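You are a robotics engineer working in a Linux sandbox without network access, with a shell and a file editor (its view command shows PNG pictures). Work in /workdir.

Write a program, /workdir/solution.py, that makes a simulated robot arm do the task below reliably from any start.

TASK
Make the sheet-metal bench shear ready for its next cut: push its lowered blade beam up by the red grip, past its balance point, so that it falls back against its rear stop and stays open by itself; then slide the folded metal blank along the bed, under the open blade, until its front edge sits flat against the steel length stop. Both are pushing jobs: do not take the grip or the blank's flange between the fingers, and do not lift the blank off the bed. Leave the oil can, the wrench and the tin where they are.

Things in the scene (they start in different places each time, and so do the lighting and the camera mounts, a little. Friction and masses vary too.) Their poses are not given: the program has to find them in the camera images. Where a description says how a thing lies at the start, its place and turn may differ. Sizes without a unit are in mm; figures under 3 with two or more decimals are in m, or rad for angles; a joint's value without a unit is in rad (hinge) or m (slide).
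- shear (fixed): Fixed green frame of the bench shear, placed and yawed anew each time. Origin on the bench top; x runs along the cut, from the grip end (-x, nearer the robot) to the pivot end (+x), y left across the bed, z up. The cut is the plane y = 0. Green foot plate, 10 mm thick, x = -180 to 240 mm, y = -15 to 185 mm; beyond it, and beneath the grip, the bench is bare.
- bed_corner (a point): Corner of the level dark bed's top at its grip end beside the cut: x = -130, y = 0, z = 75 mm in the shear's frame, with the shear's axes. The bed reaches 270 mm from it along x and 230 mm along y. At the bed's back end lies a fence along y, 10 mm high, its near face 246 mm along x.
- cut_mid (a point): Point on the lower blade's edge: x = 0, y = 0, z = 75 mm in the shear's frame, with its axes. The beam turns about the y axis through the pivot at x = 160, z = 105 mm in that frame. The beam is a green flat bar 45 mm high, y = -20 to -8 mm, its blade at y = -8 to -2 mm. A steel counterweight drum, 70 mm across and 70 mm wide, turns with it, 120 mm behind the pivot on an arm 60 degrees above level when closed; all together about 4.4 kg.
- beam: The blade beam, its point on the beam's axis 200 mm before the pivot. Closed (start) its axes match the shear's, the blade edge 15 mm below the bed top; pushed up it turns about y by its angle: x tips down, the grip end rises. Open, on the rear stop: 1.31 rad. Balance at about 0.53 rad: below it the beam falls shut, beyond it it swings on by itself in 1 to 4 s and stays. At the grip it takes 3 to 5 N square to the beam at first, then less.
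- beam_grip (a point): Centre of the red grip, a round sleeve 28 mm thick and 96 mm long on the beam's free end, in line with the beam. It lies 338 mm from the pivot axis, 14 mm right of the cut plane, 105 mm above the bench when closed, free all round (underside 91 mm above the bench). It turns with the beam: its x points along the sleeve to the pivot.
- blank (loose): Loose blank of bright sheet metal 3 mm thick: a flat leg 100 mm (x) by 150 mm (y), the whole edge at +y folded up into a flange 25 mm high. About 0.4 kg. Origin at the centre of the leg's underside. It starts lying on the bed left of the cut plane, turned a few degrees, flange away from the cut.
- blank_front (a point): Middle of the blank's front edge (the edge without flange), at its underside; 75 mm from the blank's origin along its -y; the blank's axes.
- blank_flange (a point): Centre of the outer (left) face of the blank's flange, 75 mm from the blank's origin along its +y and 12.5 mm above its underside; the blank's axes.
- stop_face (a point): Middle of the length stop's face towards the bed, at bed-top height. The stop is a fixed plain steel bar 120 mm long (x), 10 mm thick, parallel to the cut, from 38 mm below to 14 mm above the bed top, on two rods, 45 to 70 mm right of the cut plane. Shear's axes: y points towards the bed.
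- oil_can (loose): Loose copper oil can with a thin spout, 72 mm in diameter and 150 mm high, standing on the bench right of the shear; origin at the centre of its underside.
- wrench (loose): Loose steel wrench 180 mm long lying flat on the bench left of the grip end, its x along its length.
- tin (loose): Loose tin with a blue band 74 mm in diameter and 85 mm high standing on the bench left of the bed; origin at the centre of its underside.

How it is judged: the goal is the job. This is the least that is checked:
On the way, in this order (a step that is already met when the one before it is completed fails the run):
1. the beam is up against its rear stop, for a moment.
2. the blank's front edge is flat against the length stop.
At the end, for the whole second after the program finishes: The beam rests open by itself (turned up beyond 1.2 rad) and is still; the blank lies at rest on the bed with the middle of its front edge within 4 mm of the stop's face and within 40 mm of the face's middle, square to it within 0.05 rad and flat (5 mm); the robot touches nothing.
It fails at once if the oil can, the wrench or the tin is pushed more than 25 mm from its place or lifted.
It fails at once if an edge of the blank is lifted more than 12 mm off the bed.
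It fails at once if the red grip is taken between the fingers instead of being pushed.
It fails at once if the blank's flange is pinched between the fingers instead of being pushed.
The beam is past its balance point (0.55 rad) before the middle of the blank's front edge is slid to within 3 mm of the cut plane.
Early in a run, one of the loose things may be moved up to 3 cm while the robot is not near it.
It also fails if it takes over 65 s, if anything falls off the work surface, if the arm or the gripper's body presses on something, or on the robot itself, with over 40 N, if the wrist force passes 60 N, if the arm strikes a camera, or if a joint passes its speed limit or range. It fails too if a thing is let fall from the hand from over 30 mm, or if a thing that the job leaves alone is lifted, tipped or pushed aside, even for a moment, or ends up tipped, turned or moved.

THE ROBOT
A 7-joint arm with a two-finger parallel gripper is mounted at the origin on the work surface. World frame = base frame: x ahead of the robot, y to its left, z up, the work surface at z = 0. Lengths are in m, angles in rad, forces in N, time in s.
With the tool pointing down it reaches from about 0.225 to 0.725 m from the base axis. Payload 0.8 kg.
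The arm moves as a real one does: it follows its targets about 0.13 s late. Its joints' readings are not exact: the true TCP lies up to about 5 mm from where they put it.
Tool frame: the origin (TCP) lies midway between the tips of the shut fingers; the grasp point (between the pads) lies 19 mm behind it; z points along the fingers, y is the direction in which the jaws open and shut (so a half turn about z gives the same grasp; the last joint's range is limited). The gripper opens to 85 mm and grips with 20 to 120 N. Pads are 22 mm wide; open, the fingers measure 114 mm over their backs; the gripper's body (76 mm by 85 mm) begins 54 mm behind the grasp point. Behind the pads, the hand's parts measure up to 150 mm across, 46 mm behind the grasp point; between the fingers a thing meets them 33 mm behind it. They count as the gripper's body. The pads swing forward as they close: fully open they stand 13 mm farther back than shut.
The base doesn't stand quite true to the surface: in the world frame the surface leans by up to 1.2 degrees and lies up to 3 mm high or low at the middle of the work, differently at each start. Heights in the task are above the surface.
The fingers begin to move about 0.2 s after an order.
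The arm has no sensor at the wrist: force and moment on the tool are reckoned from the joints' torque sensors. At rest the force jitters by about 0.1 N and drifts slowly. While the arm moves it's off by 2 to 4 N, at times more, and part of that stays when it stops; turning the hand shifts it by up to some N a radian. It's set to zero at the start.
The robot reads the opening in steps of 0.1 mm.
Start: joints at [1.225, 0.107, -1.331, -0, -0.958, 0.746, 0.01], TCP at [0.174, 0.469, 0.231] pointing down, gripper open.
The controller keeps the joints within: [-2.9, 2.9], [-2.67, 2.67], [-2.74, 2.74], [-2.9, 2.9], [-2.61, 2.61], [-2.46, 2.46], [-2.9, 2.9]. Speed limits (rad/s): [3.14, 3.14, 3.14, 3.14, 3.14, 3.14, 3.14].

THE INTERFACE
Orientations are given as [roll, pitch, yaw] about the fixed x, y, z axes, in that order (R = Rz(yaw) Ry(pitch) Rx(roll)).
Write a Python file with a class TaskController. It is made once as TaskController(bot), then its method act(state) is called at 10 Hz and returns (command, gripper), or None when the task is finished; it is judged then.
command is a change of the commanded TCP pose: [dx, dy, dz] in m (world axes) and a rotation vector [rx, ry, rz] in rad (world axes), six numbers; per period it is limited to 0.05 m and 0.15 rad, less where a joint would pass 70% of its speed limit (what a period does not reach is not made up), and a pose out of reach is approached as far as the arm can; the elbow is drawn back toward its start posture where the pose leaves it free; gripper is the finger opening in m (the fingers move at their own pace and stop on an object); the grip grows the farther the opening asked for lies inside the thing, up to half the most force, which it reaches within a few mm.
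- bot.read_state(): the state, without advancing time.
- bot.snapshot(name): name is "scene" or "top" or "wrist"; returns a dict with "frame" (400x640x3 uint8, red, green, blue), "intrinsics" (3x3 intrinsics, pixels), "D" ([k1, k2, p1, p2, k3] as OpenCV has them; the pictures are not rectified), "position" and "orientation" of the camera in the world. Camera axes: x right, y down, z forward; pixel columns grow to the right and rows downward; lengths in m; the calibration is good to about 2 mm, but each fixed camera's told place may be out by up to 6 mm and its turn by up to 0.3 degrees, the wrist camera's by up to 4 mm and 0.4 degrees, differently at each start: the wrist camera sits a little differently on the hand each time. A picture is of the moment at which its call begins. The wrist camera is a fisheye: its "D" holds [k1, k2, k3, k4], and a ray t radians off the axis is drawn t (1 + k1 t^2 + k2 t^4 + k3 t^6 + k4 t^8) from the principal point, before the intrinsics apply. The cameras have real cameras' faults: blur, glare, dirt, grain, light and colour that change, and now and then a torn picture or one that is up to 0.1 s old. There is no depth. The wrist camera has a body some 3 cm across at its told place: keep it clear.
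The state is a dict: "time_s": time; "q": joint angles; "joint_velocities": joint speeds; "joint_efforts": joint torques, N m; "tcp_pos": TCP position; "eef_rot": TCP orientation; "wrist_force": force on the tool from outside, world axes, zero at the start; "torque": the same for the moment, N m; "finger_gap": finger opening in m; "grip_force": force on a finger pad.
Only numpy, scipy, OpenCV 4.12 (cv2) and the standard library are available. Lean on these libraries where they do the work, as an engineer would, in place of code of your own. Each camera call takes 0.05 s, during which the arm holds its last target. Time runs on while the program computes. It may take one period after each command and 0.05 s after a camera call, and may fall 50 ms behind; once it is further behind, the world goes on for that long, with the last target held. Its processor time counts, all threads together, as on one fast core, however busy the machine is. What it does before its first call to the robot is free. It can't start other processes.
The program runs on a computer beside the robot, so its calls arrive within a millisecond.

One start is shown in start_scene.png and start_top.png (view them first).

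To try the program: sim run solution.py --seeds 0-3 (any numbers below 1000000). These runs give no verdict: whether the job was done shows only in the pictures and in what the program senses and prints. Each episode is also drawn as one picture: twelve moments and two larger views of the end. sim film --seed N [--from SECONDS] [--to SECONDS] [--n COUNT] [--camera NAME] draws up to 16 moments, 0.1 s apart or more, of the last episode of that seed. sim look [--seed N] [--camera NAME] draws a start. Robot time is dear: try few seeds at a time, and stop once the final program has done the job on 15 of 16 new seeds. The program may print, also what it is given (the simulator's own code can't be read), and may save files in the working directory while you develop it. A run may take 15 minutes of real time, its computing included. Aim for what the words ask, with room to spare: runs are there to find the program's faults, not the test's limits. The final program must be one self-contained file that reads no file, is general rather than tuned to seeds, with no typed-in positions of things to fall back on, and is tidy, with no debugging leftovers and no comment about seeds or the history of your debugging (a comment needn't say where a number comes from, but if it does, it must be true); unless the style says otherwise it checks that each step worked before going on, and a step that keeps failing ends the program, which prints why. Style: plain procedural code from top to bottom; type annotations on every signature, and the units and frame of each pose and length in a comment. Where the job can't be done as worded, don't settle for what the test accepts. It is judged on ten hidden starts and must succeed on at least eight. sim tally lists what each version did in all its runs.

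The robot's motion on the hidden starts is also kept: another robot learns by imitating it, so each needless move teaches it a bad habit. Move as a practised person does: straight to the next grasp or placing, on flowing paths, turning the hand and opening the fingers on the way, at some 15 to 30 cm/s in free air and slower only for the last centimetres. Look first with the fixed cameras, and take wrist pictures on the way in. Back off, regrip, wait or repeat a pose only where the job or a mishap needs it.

View /workdir/start_scene.png

View /workdir/start_top.png

```bash
cd /workdir; ls -la; sim --help; sim run --help; sim look --help; sim film --help; nproc; python3 -c "import cv2,scipy,numpy;print(cv2.__version__,scipy.__version__,numpy.__version__)"
```

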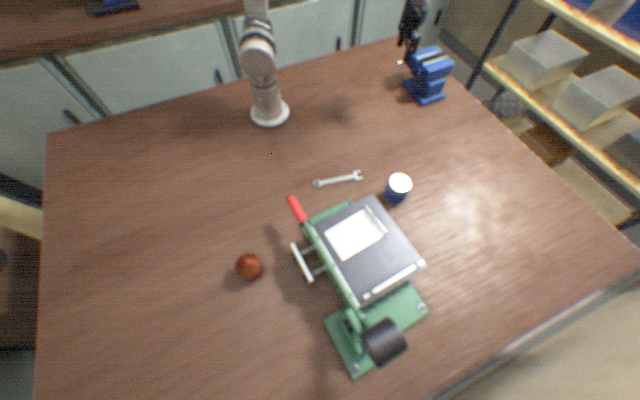

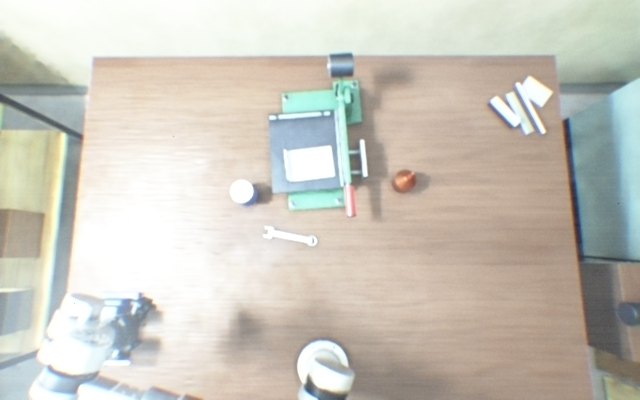

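```text
total 708
drwxr-xr-x  3 agent agent   4096 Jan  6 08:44 .
drwxr-xr-x 23 root  root    4096 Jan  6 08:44 ..
drwxr-xr-x  2 agent agent   4096 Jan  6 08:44 pics
-rw-r--r--  1 agent agent 438504 Jan  1  1970 start_scene.png
-rw-r--r--  1 agent agent 267205 Jan  1  1970 start_top.png
usage: sim [-h] {run,look,film,tally} ...

positional arguments:
  {run,look,film,tally}

options:
  -h, --help            show this help message and exit
usage: sim run [-h] [--seeds SEEDS] [--film] program

positional arguments:
  program

options:
  -h, --help     show this help message and exit
  --seeds SEEDS
  --film
usage: sim look [-h] [--seed SEED] [--camera CAMERA]

options:
  -h, --help       show this help message and exit
  --seed SEED
  --camera CAMERA
usage: sim film [-h] [--seed SEED] [--from START] [--to STOP] [--n N]
                [--camera CAMERA]

options:
  -h, --help       show this help message and exit
  --seed SEED
  --from START
  --to STOP
  --n N
  --camera CAMERA
4
4.12.0 1.16.1 2.3.5
```

```bash
cd /workdir; mkdir -p dev data; cat > dev/grab.py <<'E'
import numpy as np, pickle, time, os
class TaskController:
    def __init__(s,bot):
        s.bot=bot
    def act(s,st):
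        d={'st':st}
        for n in ['top','scene','wrist']:
            d[n]=[s.bot.snapshot(n) for i in range(2)]
        k=len([f for f in os.listdir('/workdir/data') if f.startswith('g')])
        pickle.dump(d,open(f'/workdir/data/g{k}.pkl','wb'))
        print(st)
        for n in ['top','scene','wrist']:
            print(n,{k:v for k,v in d[n][0].items() if k!='frame'})
        return None
E
sim run dev/grab.py --seeds 0-7 | cut -c1-900 | head -120; ls data pics
```

```text
seed 0: ran (1.6 s)
  peaks (forces smoothed over 0.04 s; joint_speed as a share of its limit): {'wrist_N': 0.13, 'joint_speed': 0.0}
  printed:
    {'time_s': 0.0, 'q': array([ 1.22504243e+00,  1.06676675e-01, -1.34248211e+00,  1.32458838e-03,
           -9.60919778e-01,  7.46023243e-01,  1.01570519e-02]), 'joint_velocities': array([ 6.65943378e-04, -9.45580479e-04, -1.70031982e-03,  2.06489276e-03,
            1.11978445e-03,  1.37760177e-03,  2.18932776e-05]), 'joint_efforts': array([-7.75139624e-02, -2.82367593e+01,  2.15303865e+01, -7.96775166e-01,
            1.71807057e+00,  1.10384796e-01,  9.65572339e-03]), 'tcp_pos': array([0.17190939, 0.46391599, 0.22552647]), 'eef_rot': array([-3.14042516,  0.01452164,  1.21506411]), 'wrist_force': array([0., 0., 0.]), 'torque': array([-0.00150537, -0.00097373, -0.00226432]), 'grip_force': 0.0, 'finger_gap': 0.085375}
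    top {'intrinsics': array([[366.47777778,   0.        , 319.5       ],
           [  0.        , 366.47777778, 199.5       ],
           [  0.        ,   0.        ,   1.        ]]), 'D': array([-0.05,  0.06,  0.  ,  0.  ,  0.  ]), 'position': array([ 0.33440842, -0.00615651,  1.21714826]), 'orientation': array([-2.97795334,  0.0092775 , -1.5781089 ])}
    scene {'intrinsics': array([[274. ,   0. , 319.5],
           [  0. , 274. , 199.5],
           [  0. ,   0. ,   1. ]]), 'D': array([-0.0076,  0.0103,  0.    ,  0.    ,  0.    ]), 'position': array([ 0.8806764 , -0.18554941,  0.84369242]), 'orientation': array([-2.63118847, -0.01247885,  1.09513909])}
    wrist {'intrinsics': array([[419.3,   0. , 319.5],
           [  0. , 419. , 199.5],
           [  0. ,   0. ,   1. ]]), 'D': array([-0.012,  0.   ,  0.   ,  0.   ]), 'position': array([0.2170676 , 0.52414618, 0.36681967]), 'orientation': array([ 2.84979297e+00,  2.32318636e-03, -3.54790425e-01])}
seed 1: ran (1.6 s)
  peaks (forces smoothed over 0.04 s; joint_speed as a share of its limit): {'wrist_N': 0.17, 'joint_speed': 0.0}
  printed:
    {'time_s': 0.0, 'q': array([ 1.22524046e+00,  1.06833981e-01, -1.34256208e+00,  1.22790692e-03,
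           -9.61109946e-01,  7.46276933e-01,  1.00861904e-02]), 'joint_velocities': array([ 0.00173703, -0.00110987,  0.00349939,  0.00349836,  0.00122669,
            0.00018037,  0.00076815]), 'joint_efforts': array([-4.26618665e-01, -2.80515732e+01,  2.15688943e+01, -7.69758415e-01,
            1.79746944e+00,  5.93058024e-02,  9.49254910e-03]), 'tcp_pos': array([0.17178924, 0.4637555 , 0.22539991]), 'eef_rot': array([-3.14052693,  0.01520171,  1.21532033]), 'wrist_force': array([0., 0., 0.]), 'torque': array([ 0.00223445, -0.00511233,  0.00151253]), 'grip_force': 0.0, 'finger_gap': 0.085375}
    top {'intrinsics': array([[366.47777778,   0.        , 319.5       ],
           [  0.        , 366.47777778, 199.5       ],
           [  0.        ,   0.        ,   1.        ]]), 'D': array([-0.05,  0.06,  0.  ,  0.  ,  0.  ]), 'position': array([0.33697822, 0.01932229, 1.23858861]), 'orientation': array([-2.98551290e+00,  2.73281184e-03, -1.59075154e+00])}
    scene {'intrinsics': array([[274. ,   0. , 319.5],
           [  0. , 274. , 199.5],
           [  0. ,   0. ,   1. ]]), 'D': array([-0.0076,  0.0103,  0.    ,  0.    ,  0.    ]), 'position': array([ 0.89644146, -0.19668146,  0.79881176]), 'orientation': array([-2.58648434,  0.00316588,  1.03847093])}
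    wrist {'intrinsics': array([[419.3,   0. , 319.5],
           [  0. , 419. , 199.5],
           [  0. ,   0. ,   1. ]]), 'D': array([-0.012,  0.   ,  0.   ,  0.   ]), 'position': array([0.21694807, 0.5241131 , 0.36669625]), 'orientation': array([ 2.84926773e+00,  2.28326710e-03, -3.54600722e-01])}
seed 2: ran (1.6 s)
  peaks (forces smoothed over 0.04 s; joint_speed as a share of its limit): {'wrist_N': 0.14, 'joint_speed': 0.0}
  printed:
    {'time_s': 0.0, 'q': array([ 1.22508758e+00,  1.06840091e-01, -1.34252728e+00,  1.31011035e-03,
           -9.60931250e-01,  7.46115986e-01,  1.01097505e-02]), 'joint_velocities': array([ 0.00350764, -0.00034129,  0.00223996,  0.00044378,  0.00259202,
           -0.00094607,  0.00014569]), 'joint_efforts': array([ 6.83092926e-03, -2.86638236e+01,  2.15103905e+01, -7.85401805e-01,
            1.70376400e+00,  1.24368891e-01, -1.65942292e-03]), 'tcp_pos': array([0.17187415, 0.4638667 , 0.22542446]), 'eef_rot': array([-3.14044197,  0.01483423,  1.21515469]), 'wrist_force': array([0., 0., 0.]), 'torque': array([ 0.00056274,  0.00293585, -0.00159897]), 'grip_force': 0.0, 'finger_gap': 0.085375}
    top {'intrinsics': array([[366.47777778,   0.        , 319.5       ],
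           [  0.        , 366.47777778, 199.5       ],
           [  0.        ,   0.        ,   1.        ]]), 'D': array([-0.05,  0.06,  0.  ,  0.  ,  0.  ]), 'position': array([0.32354731, 0.01770962, 1.23983945]), 'orientation': array([-2.97016335, -0.01362571, -1.55643614])}
    scene {'intrinsics': array([[274. ,   0. , 319.5],
           [  0. , 274. , 199.5],
           [  0. ,   0. ,   1. ]]), 'D': array([-0.0076,  0.0103,  0.    ,  0.    ,  0.    ]), 'position': array([ 0.89676586, -0.18147983,  0.82719821]), 'orientation': array([-2.63294325, -0.00461925,  1.11937487])}
    wrist {'intrinsics': array([[419.3,   0. , 319.5],
           [  0. , 419. , 199.5],
           [  0. ,   0. ,   1. ]]), 'D': array([-0.012,  0.   ,  0.   ,  0.   ]), 'position': array([0.21709611, 0.5241448 , 0.36675169]), 'orientation': array([ 2.84968804e+00,  2.30383141e-03, -3.54841134e-01])}
seed 3: ran (1.6 s)
  peaks (forces smoothed over 0.04 s; joint_speed as a share of its limit): {'wrist_N': 0.05, 'joint_speed': 0.0}
  printed:
    {'time_s': 0.0, 'q': array([ 1.22485332e+00,  1.06704115e-01, -1.34254165e+00,  1.19748280e-03,
           -9.60850029e-01,  7.46086772e-01,  1.01204582e-02]), 'joint_velocities': array([ 1.94930770e-03,  6.94814914e-04,  3.71057619e-04,  2.84126152e-04,
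           -1.15138606e-04, -1.11276510e-03,  1.17576885e-05]), 'joint_efforts': array([ 4.60621943e-01, -2.82818163e+01,  2.15154420e+01, -7.15773300e-01,
            1.71356186e+00,  1.21847014e-01,  1.16745744e-02]), 'tcp_pos': array([0.17204073, 0.46385217, 0.225492  ]), 'eef_rot': array([-3.1405516 ,  0.0146011 ,  1.21489433]), 'wrist_force': array([0., 0., 0.]), 'torque': array([-0.00148713, -0.00206737, -0.00316137]), 'grip_force': 0.0, 'finger_gap': 0.085375}
    top {'intrinsics': array([[366.47777778,   0.        , 319.5       ],
           [  0.        , 366.47777778, 199.5       ],
           [  0.        ,   0.        ,   1.        ]]), 'D': array([-0.05,  0.06,  0.  ,  0.  ,  0.  ]), 'position': array([0.31634975, 0.01099068, 1.23582815]), 'orientation': array([-2.98372977,  0.01225781, -1.54739029])}
    scene {'intrinsics': array([[274. ,   0. , 319.5],
           [  0. , 274. , 199.5],
           [  0. ,   0. ,   1. ]]), 'D': array([-0.0076,  0.0103,  0.    ,  0.    ,  0.    ]), 'position': array([ 0.88238858, -0.19021941,  0.83434677]), 'orientation': array([-2.64506032, -0.01024919,  1.0959397 ])}
    wrist {'intrinsics': array([[419.3,   0. , 319.5],
           [  0. , 419. , 199.5],
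           [  0. ,   0. ,   1. ]]), 'D': array([-0.012,  0.   ,  0.   ,  0.   ]), 'position': array([0.21726375, 0.52407155, 0.36683429]), 'orientation': array([ 2.84982538e+00,  2.16151462e-03, -3.55104396e-01])}
seed 4: ran (1.6 s)
  peaks (forces smoothed over 0.04 s; joint_speed as a share of its limit): {'wrist_N': 0.63, 'joint_speed': 0.01}
  printed:
    {'time_s': 0.0, 'q': array([ 1.22519012e+00,  1.15700700e-01, -1.34223095e+00,  1.25501900e-03,
           -9.61038916e-01,  7.46175192e-01,  1.00435241e-02]), 'joint_velocities': array([ 3.26247259e-03, -2.06204633e-02,  1.95625360e-02,  4.48395956e-05,
            9.30879893e-03, -2.36683632e-03, -1.62139962e-04]), 'joint_efforts': array([-2.96311049e-01, -2.50266036e+01,  2.13887816e+01, -7.75967304e-01,
            1.79624565e+00,  8.39050912e-02, -4.19566850e-03]), 'tcp_pos': array([0.17169267, 0.46344633, 0.2211733 ]), 'eef_rot': array([-3.14058193,  0.02356434,  1.21531453]), 'wrist_force': array([0., 0., 0.]), 'torque': array([ 0.00587199, -0.00421751,  0.00630584]), 'grip_force': 0.0, 'finger_gap': 0.085375}
    top {'intrinsics': array([[366.47777778,   0.        , 319.5       ],
           [  0.        , 366.47777778, 199.5       ],
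           [  0.        ,   0.        ,   1.        ]]), 'D': array([-0.05,  0.06,  0.  ,  0.  ,  0.  ]), 'position': array([0.33213533, 0.00924527, 1.24425206]), 'orientation': array([-2.97887427,  0.01021993, -1.5590948 ])}
    scene {'intrinsics': array([[274. ,   0. , 319.5],
           [  0. , 274. , 199.5],
           [  0. ,   0. ,   1. ]]), 'D': array([-0.0076,  0.0103,  0.    ,  0.    ,  0.    ]), 'position': array([ 0.90623442, -0.15741652,  0.82904656]), 'orientation': array([-2.59077384,  0.01440878,  1.10613811])}
    wrist {'intrinsics': array([[419.3,   0. , 319.5],
           [  0. , 419. , 199.5],
           [  0. ,   0. ,   1. ]]), 'D': array([-0.012,  0.   ,  0.   ,  0.   ]), 'position': array([0.21727088, 0.52485591, 0.36168722]), 'orientation': array([ 2.84049667e+00,  2.18105860e-03, -3.54702479e-01])}
seed 5: ran (1.6 s)
  peaks (forces smoothed over 0.04 s; joint_speed as a share of its limit): {'wrist_N': 0.63, 'joint_speed': 0.01}
  printed:
    {'time_s': 0.0, 'q': array([ 1.22511042e+00,  1.15919395e-01, -1.34220651e+00,  1.19864457e-03,
           -9.60782411e-01,  7.45909479e-01,  1.00325283e-02]), 'joint_velocities': array([ 0.00289364, -0.02135337,  0.0206392 , -0.00126897,  0.00966737,
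           -0.0044635 , -0.00072662]), 'joint_efforts': array([-9.84875377e-02, -2.57346330e+01,  2.13423369e+01, -7.97469041e-01,
            1.69408554e+00,  1.44994957e-01,  1.39198903e-02]), 'tcp_pos': array([0.17181282, 0.46359614, 0.2210929 ]), 'eef_rot': array([-3.14063439,  0.02323583,  1.21523762]), 'wrist_force': array([0., 0., 0.]), 'torque': array([-0.00049625,  0.00132831,  0.00212929]), 'grip_force': 0.0, 'finger_gap': 0.085375}
    top {'intrinsics': array([[366.47777778,   0.        , 319.5       ],
           [  0.        , 366.47777778, 199.5       ],
           [  0.        ,   0.        ,   1.        ]]), 'D': array([-0.05,  0.06,  0.  ,  0.  ,  0.  ]), 'position': array([0.3268888 , 0.00873398, 1.22596273]), 'orientation': array([-2.98220740e+00,  4.49692999e-04, -1.58686848e+00])}
    scene {'intrinsics': array([[274. ,   0. , 319.5],
           [  0. , 274. , 199.5],
           [  0. ,   0. ,   1. ]]), 'D': array([-0.0076,  0.0103,  0.    ,  0.    ,  0.    ]), 'position': array([ 0.88701197, -0.20255941,  0.82456738]), 'orientation': array([-2.62409138, -0.02349983,  1.07713968])}
    wrist {'intrinsics': array([[419.3,   0. , 319.5],
           [  0. , 419. , 199.5],
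           [  0. ,   0. ,   1. ]]), 'D': array([-0.012,  0.   ,  0.   ,  0.   ]), 'position': array([0.21735892, 0.52495049, 0.36161039]), 'orientation': array([ 2.84074167e+00,  2.19645135e-03, -3.54806211e-01])}
seed 6: ran (1.6 s)
  peaks (forces smoothed over 0.04 s; joint_speed as a share of its limit): {'wrist_N': 0.26, 'joint_speed': 0.0}
  printed:
    {'time_s': 0.0, 'q': array([ 1.22515571e+00,  1.15800613e-01, -1.33077934e+00,  1.21812496e-03,
           -9.61474520e-01,  7.46346926e-01,  1.00953677e-02]), 'joint_velocities': array([ 3.22437441e-03, -3.65583607e-03,  2.06319450e-03,  3.06627207e-03,
           -1.01414376e-03, -7.90058203e-04,  6.92750270e-05]), 'joint_efforts': array([-3.82105474e-01, -2.50130168e+01,  2.45776042e+01, -7.80802352e-01,
            1.93724347e+00,  6.76246778e-02,  2.17978662e-03]), 'tcp_pos': array([0.1730175 , 0.46703102, 0.2263783 ]), 'eef_rot': array([-3.14051319,  0.01282019,  1.21522592]), 'wrist_force': array([0., 0., 0.]), 'torque': array([0.00258334, 0.00094011, 0.00119817]), 'grip_force': 0.0, 'finger_gap': 0.085375}
    top {'intrinsics': array([[366.47777778,   0.        , 319.5       ],
           [  0.        , 366.47777778, 199.5       ],
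           [  0.        ,   0.        ,   1.        ]]), 'D': array([-0.05,  0.06,  0.  ,  0.  ,  0.  ]), 'position': array([ 3.71156369e-01, -4.73219999e-04,  1.23359993e+00]), 'orientation': array([-3.00792368e+00,  3.03242750e-04, -1.55813179e+00])}
    scene {'intrinsics': array([[274. ,   0. , 319.5],
           [  0. , 274. , 199.5],
           [  0. ,   0. ,   1. ]]), 'D': array([-0.0076,  0.0103,  0.    ,  0.    ,  0.    ]), 'position': array([ 0.89393619, -0.18484704,  0.83224477]), 'orientation': array([-2.61025985e+00,  1.64156571e-03,  1.05899660e+00])}
    wrist {'intrinsics': array([[419.3,   0. , 319.5],
           [  0. , 419. , 199.5],
           [  0. ,   0. ,   1. ]]), 'D': array([-0.012,  0.   ,  0.   ,  0.   ]), 'position': array([0.21807031, 0.52718356, 0.36793241]), 'orientation': array([ 2.85203732e+00,  2.30368631e-03, -3.54621447e-01])}
seed 7: ran (1.6 s)
  peaks (forces smoothed over 0.04 s; joint_speed as a share of its limit): {'wrist_N': 0.1, 'joint_speed': 0.0}
  printed:
    {'time_s': 0.0, 'q': array([ 1.22494660e+00,  1.06724667e-01, -1.33070776e+00,  1.19952923e-03,
           -9.61289557e-01,  7.46068014e-01,  1.00925099e-02]), 'joint_velocities': array([ 0.0023757 ,  0.00016832,  0.00180351,  0.00103035,  0.00097231,
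            0.00112838, -0.00073937]), 'joint_efforts': array([ 1.63962102e-01, -2.85118535e+01,  2.44459098e+01, -7.52519509e-01,
            1.87414834e+00,  9.89485213e-02,  1.04317190e-02]), 'tcp_pos': array([0.17334286, 0.46760448, 0.23094816]), 'eef_rot': array([-3.1404361 ,  0.00320909,  1.21501735]), 'wrist_force': array([0., 0., 0.]), 'torque': array([-0.00315342,  0.0021118 ,  0.005721  ]), 'grip_force': 0.0, 'finger_gap': 0.085375}
    top {'intrinsics': array([[366.47777778,   0.        , 319.5       ],
data:
g0.pkl
g1.pkl
g2.pkl
g3.pkl
g4.pkl
g5.pkl
g6.pkl
g7.pkl

pics:
```

```bash
cd /workdir; cat > dev/mont.py <<'E'
import pickle,cv2,numpy as np
for cam,box in (('top',(200,20,460,260)),('scene',(210,160,470,400))):
    ims=[]
    for k in range(8):
        d=pickle.load(open(f'data/g{k}.pkl','rb'))
        f=d[cam][0]['frame'][box[1]:box[3],box[0]:box[2],::-1]
        ims.append(cv2.resize(f,None,fx=2,fy=2,interpolation=cv2.INTER_CUBIC))
    cv2.imwrite(f'pics/m_{cam}.png',np.vstack([np.hstack(ims[:4]),np.hstack(ims[4:])]))
d=pickle.load(open(f'data/g0.pkl','rb'))
cv2.imwrite('pics/w.png',d['wrist'][0]['frame'][...,::-1])
E
python3 dev/mont.py
```

View /workdir/pics/m_top.png

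View /workdir/pics/m_scene.png

View /workdir/pics/w.png

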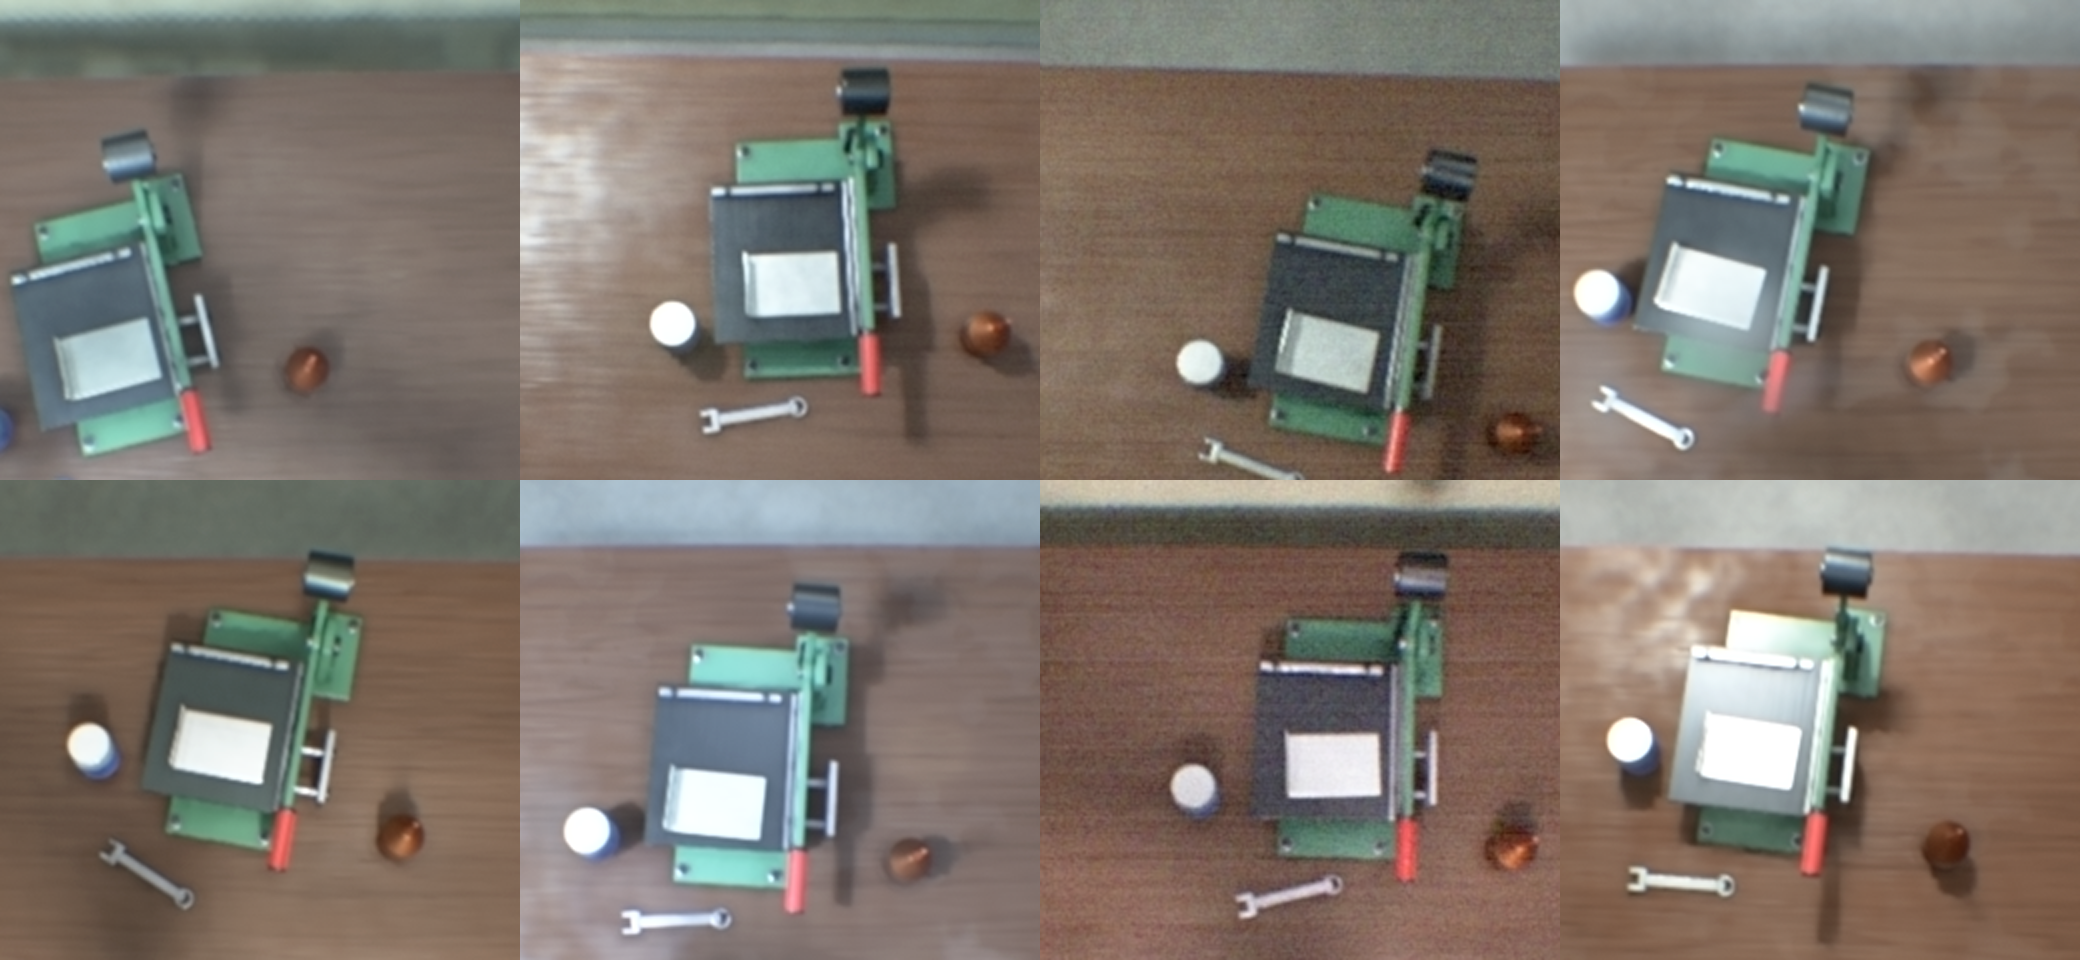

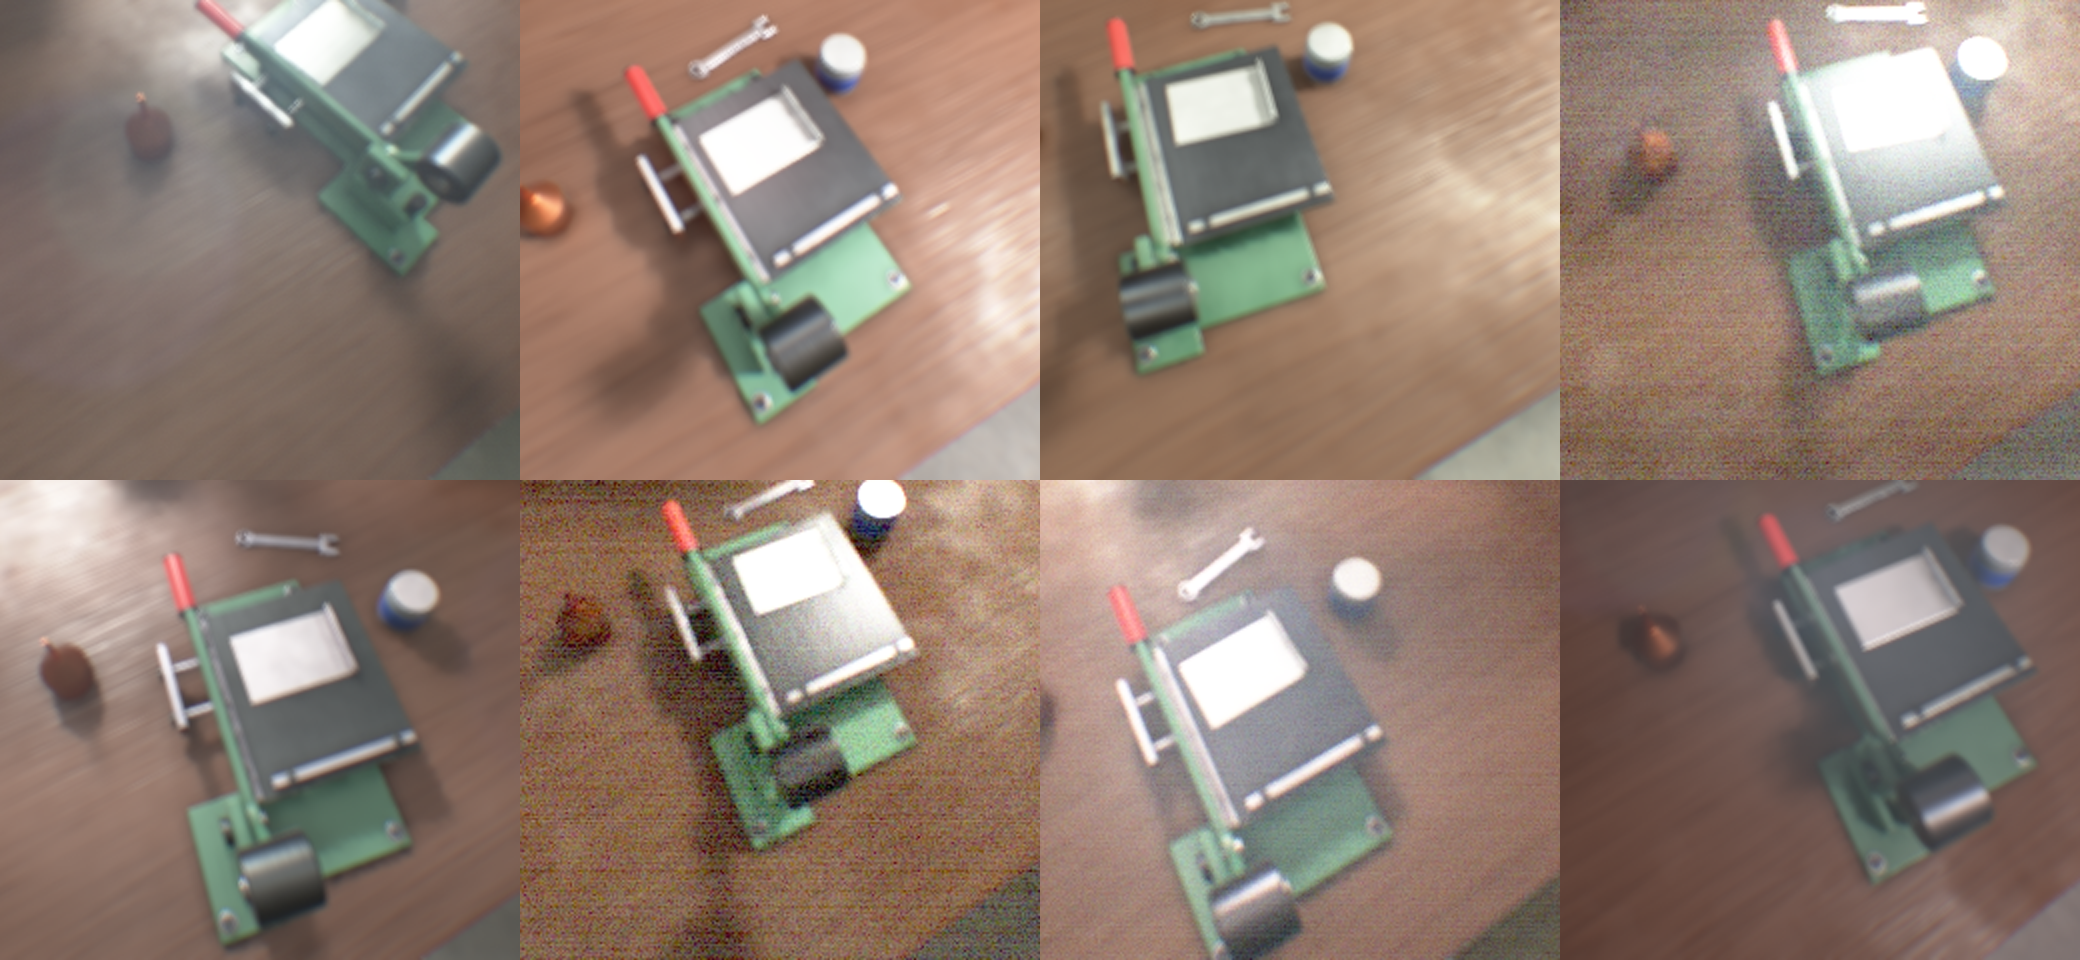

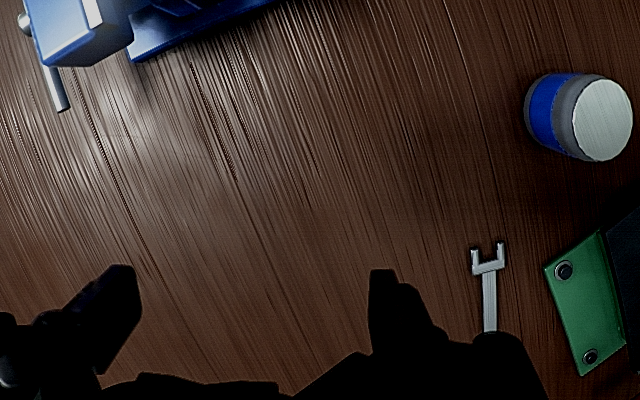

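```bash
cd /workdir; cat > dev/lib.py <<'E'
import numpy as np, cv2, pickle
from scipy.spatial.transform import Rotation as Rot
def project(v,P):
    R=Rot.from_euler('xyz',v['orientation']).as_matrix()
    c=(np.asarray(P,float).reshape(-1,3)-v['position'])@R
    z=np.zeros(3)
    if len(v['D'])==4:
        return cv2.fisheye.projectPoints(c[None],z,z,v['intrinsics'],v['D'])[0][0]
    return cv2.projectPoints(c,z,z,v['intrinsics'],v['D'])[0][:,0]
def back(v,px,z):
    px=np.asarray(px,float).reshape(-1,1,2)
    n=(cv2.fisheye.undistortPoints if len(v['D'])==4 else cv2.undistortPoints)(px,v['intrinsics'],v['D'])[:,0]
    d=np.c_[n,np.ones(len(n))]@Rot.from_euler('xyz',v['orientation']).as_matrix().T
    return v['position']+d*((z-v['position'][2])/d[:,2])[:,None]
def grid(x0,x1,y0,y1,z,n=6,m=6):
    X,Y=np.meshgrid(np.linspace(x0,x1,n),np.linspace(y0,y1,m));return np.c_[X.ravel(),Y.ravel(),np.full(X.size,z)]/1000
def place(p,P):
    return P@Rot.from_euler('z',p[2]).as_matrix().T+[p[0],p[1],0]
def coarse(v):
    f=cv2.GaussianBlur(v['frame'].astype(np.float32),(0,0),1.2)
    rg=(f[...,0]-f[...,1])/(f.sum(2)+30)
    red=rg-cv2.blur(rg,(21,21))
    pk=np.argwhere((red==cv2.dilate(red,np.ones((9,9))))&(red>0.04))
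    pk=pk[np.argsort(-red[pk[:,0],pk[:,1]])][:12]
    G=np.vstack([grid(-172,-145,10,175,10,3,8),grid(175,232,30,175,10,4,8),grid(-120,140,-14,-14,127,20,1)])
    Rr=grid(-218,-138,-14,-14,112,12,1)
    def s(img,P):
        u=project(v,P).astype(np.float32)
        return cv2.remap(img,u[None,:,0],u[None,:,1],cv2.INTER_LINEAR).mean()
    best=[]
    for r,c in pk:
        g=back(v,[c,r],.112)[0]
        for yaw in np.arange(-.7,.7,.04):
          for al in (-.21,-.178,-.146):
            o=g[:2]-place([0,0,yaw],np.array([al,-.014,0]))[:2]
            p=[*o,yaw]
            best.append((s(rg,place(p,Rr))*.5-s(rg,place(p,G)),p))
    sc,p=max(best,key=lambda a:a[0])
    return sc,np.array(p)
def rect(v,p,z,box=(-260,340,-130,350),s=1.):
    xs=np.arange(box[1],box[0],-s);ys=np.arange(box[3],box[2],-s)
    Y,X=np.meshgrid(ys,xs)
    u=project(v,place(p,np.c_[X.ravel(),Y.ravel(),np.full(X.size,z)]/1000)).astype(np.float32).reshape(*X.shape,2)
    return cv2.remap(v['frame'],u,None,cv2.INTER_CUBIC)[...,::-1].copy()
E
cat > dev/t1.py <<'E'
import sys;sys.path.insert(0,'dev')
from lib import *
ims=[]
for k in range(8):
    d=pickle.load(open(f'data/g{k}.pkl','rb'));v=d['top'][0]
    sc,p=coarse(v);print(k,sc,p,coarse(d['scene'][0]))
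    im=rect(v,p,75)
    cv2.rectangle(im,(350-230,340-140),(350,340+130),(0,255,255),1)
    ims.append(im)
cv2.imwrite('pics/r.png',np.vstack([np.hstack(ims[:4]),np.hstack(ims[4:])]))
ims=[pickle.load(open(f'data/g{k}.pkl','rb'))['top'][0]['frame'][...,::-1] for k in range(8)]+[pickle.load(open(f'data/g{k}.pkl','rb'))['scene'][0]['frame'][...,::-1] for k in range(4)]
cv2.imwrite('pics/f.png',np.vstack([np.hstack(ims[i:i+3]) for i in (0,3,6,9)]))
E
python3 dev/t1.py
```

View /workdir/pics/r.png

View /workdir/pics/f.png

```text
0 0.22325394 [0.59292164 0.13565711 0.18      ] (np.float32(0.10048109), array([0.31050392, 1.78850308, 0.66      ]))
1 0.2312428 [ 0.67464941 -0.12284828  0.06      ] (np.float32(0.18799177), array([ 0.6666999 , -0.11334719,  0.1       ]))
2 0.23210281 [ 0.5696221  -0.20177101 -0.18      ] (np.float32(0.20154417), array([ 0.56243988, -0.1871995 , -0.14      ]))
3 0.17012462 [ 0.6572945   0.01087409 -0.26      ] (np.float32(0.075950064), array([-0.53901131, -0.45952626,  0.38      ]))
4 0.22270551 [ 0.69763069 -0.06507229 -0.18      ] (np.float32(0.15696937), array([ 0.69341602, -0.05248184, -0.18      ]))
5 0.20051116 [ 0.62145397 -0.05842959 -0.1       ] (np.float32(0.089017704), array([ 0.66377125, -0.74525641, -0.02      ]))
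6 0.21826598 [ 0.68817767 -0.18642713 -0.06      ] (np.float32(0.11640828), array([ 0.69054675, -0.18174142,  0.02      ]))
7 0.1707647 [ 0.68550467 -0.00833162 -0.1       ] (np.float32(0.14437193), array([ 0.67752567,  0.00527741, -0.1       ]))
```

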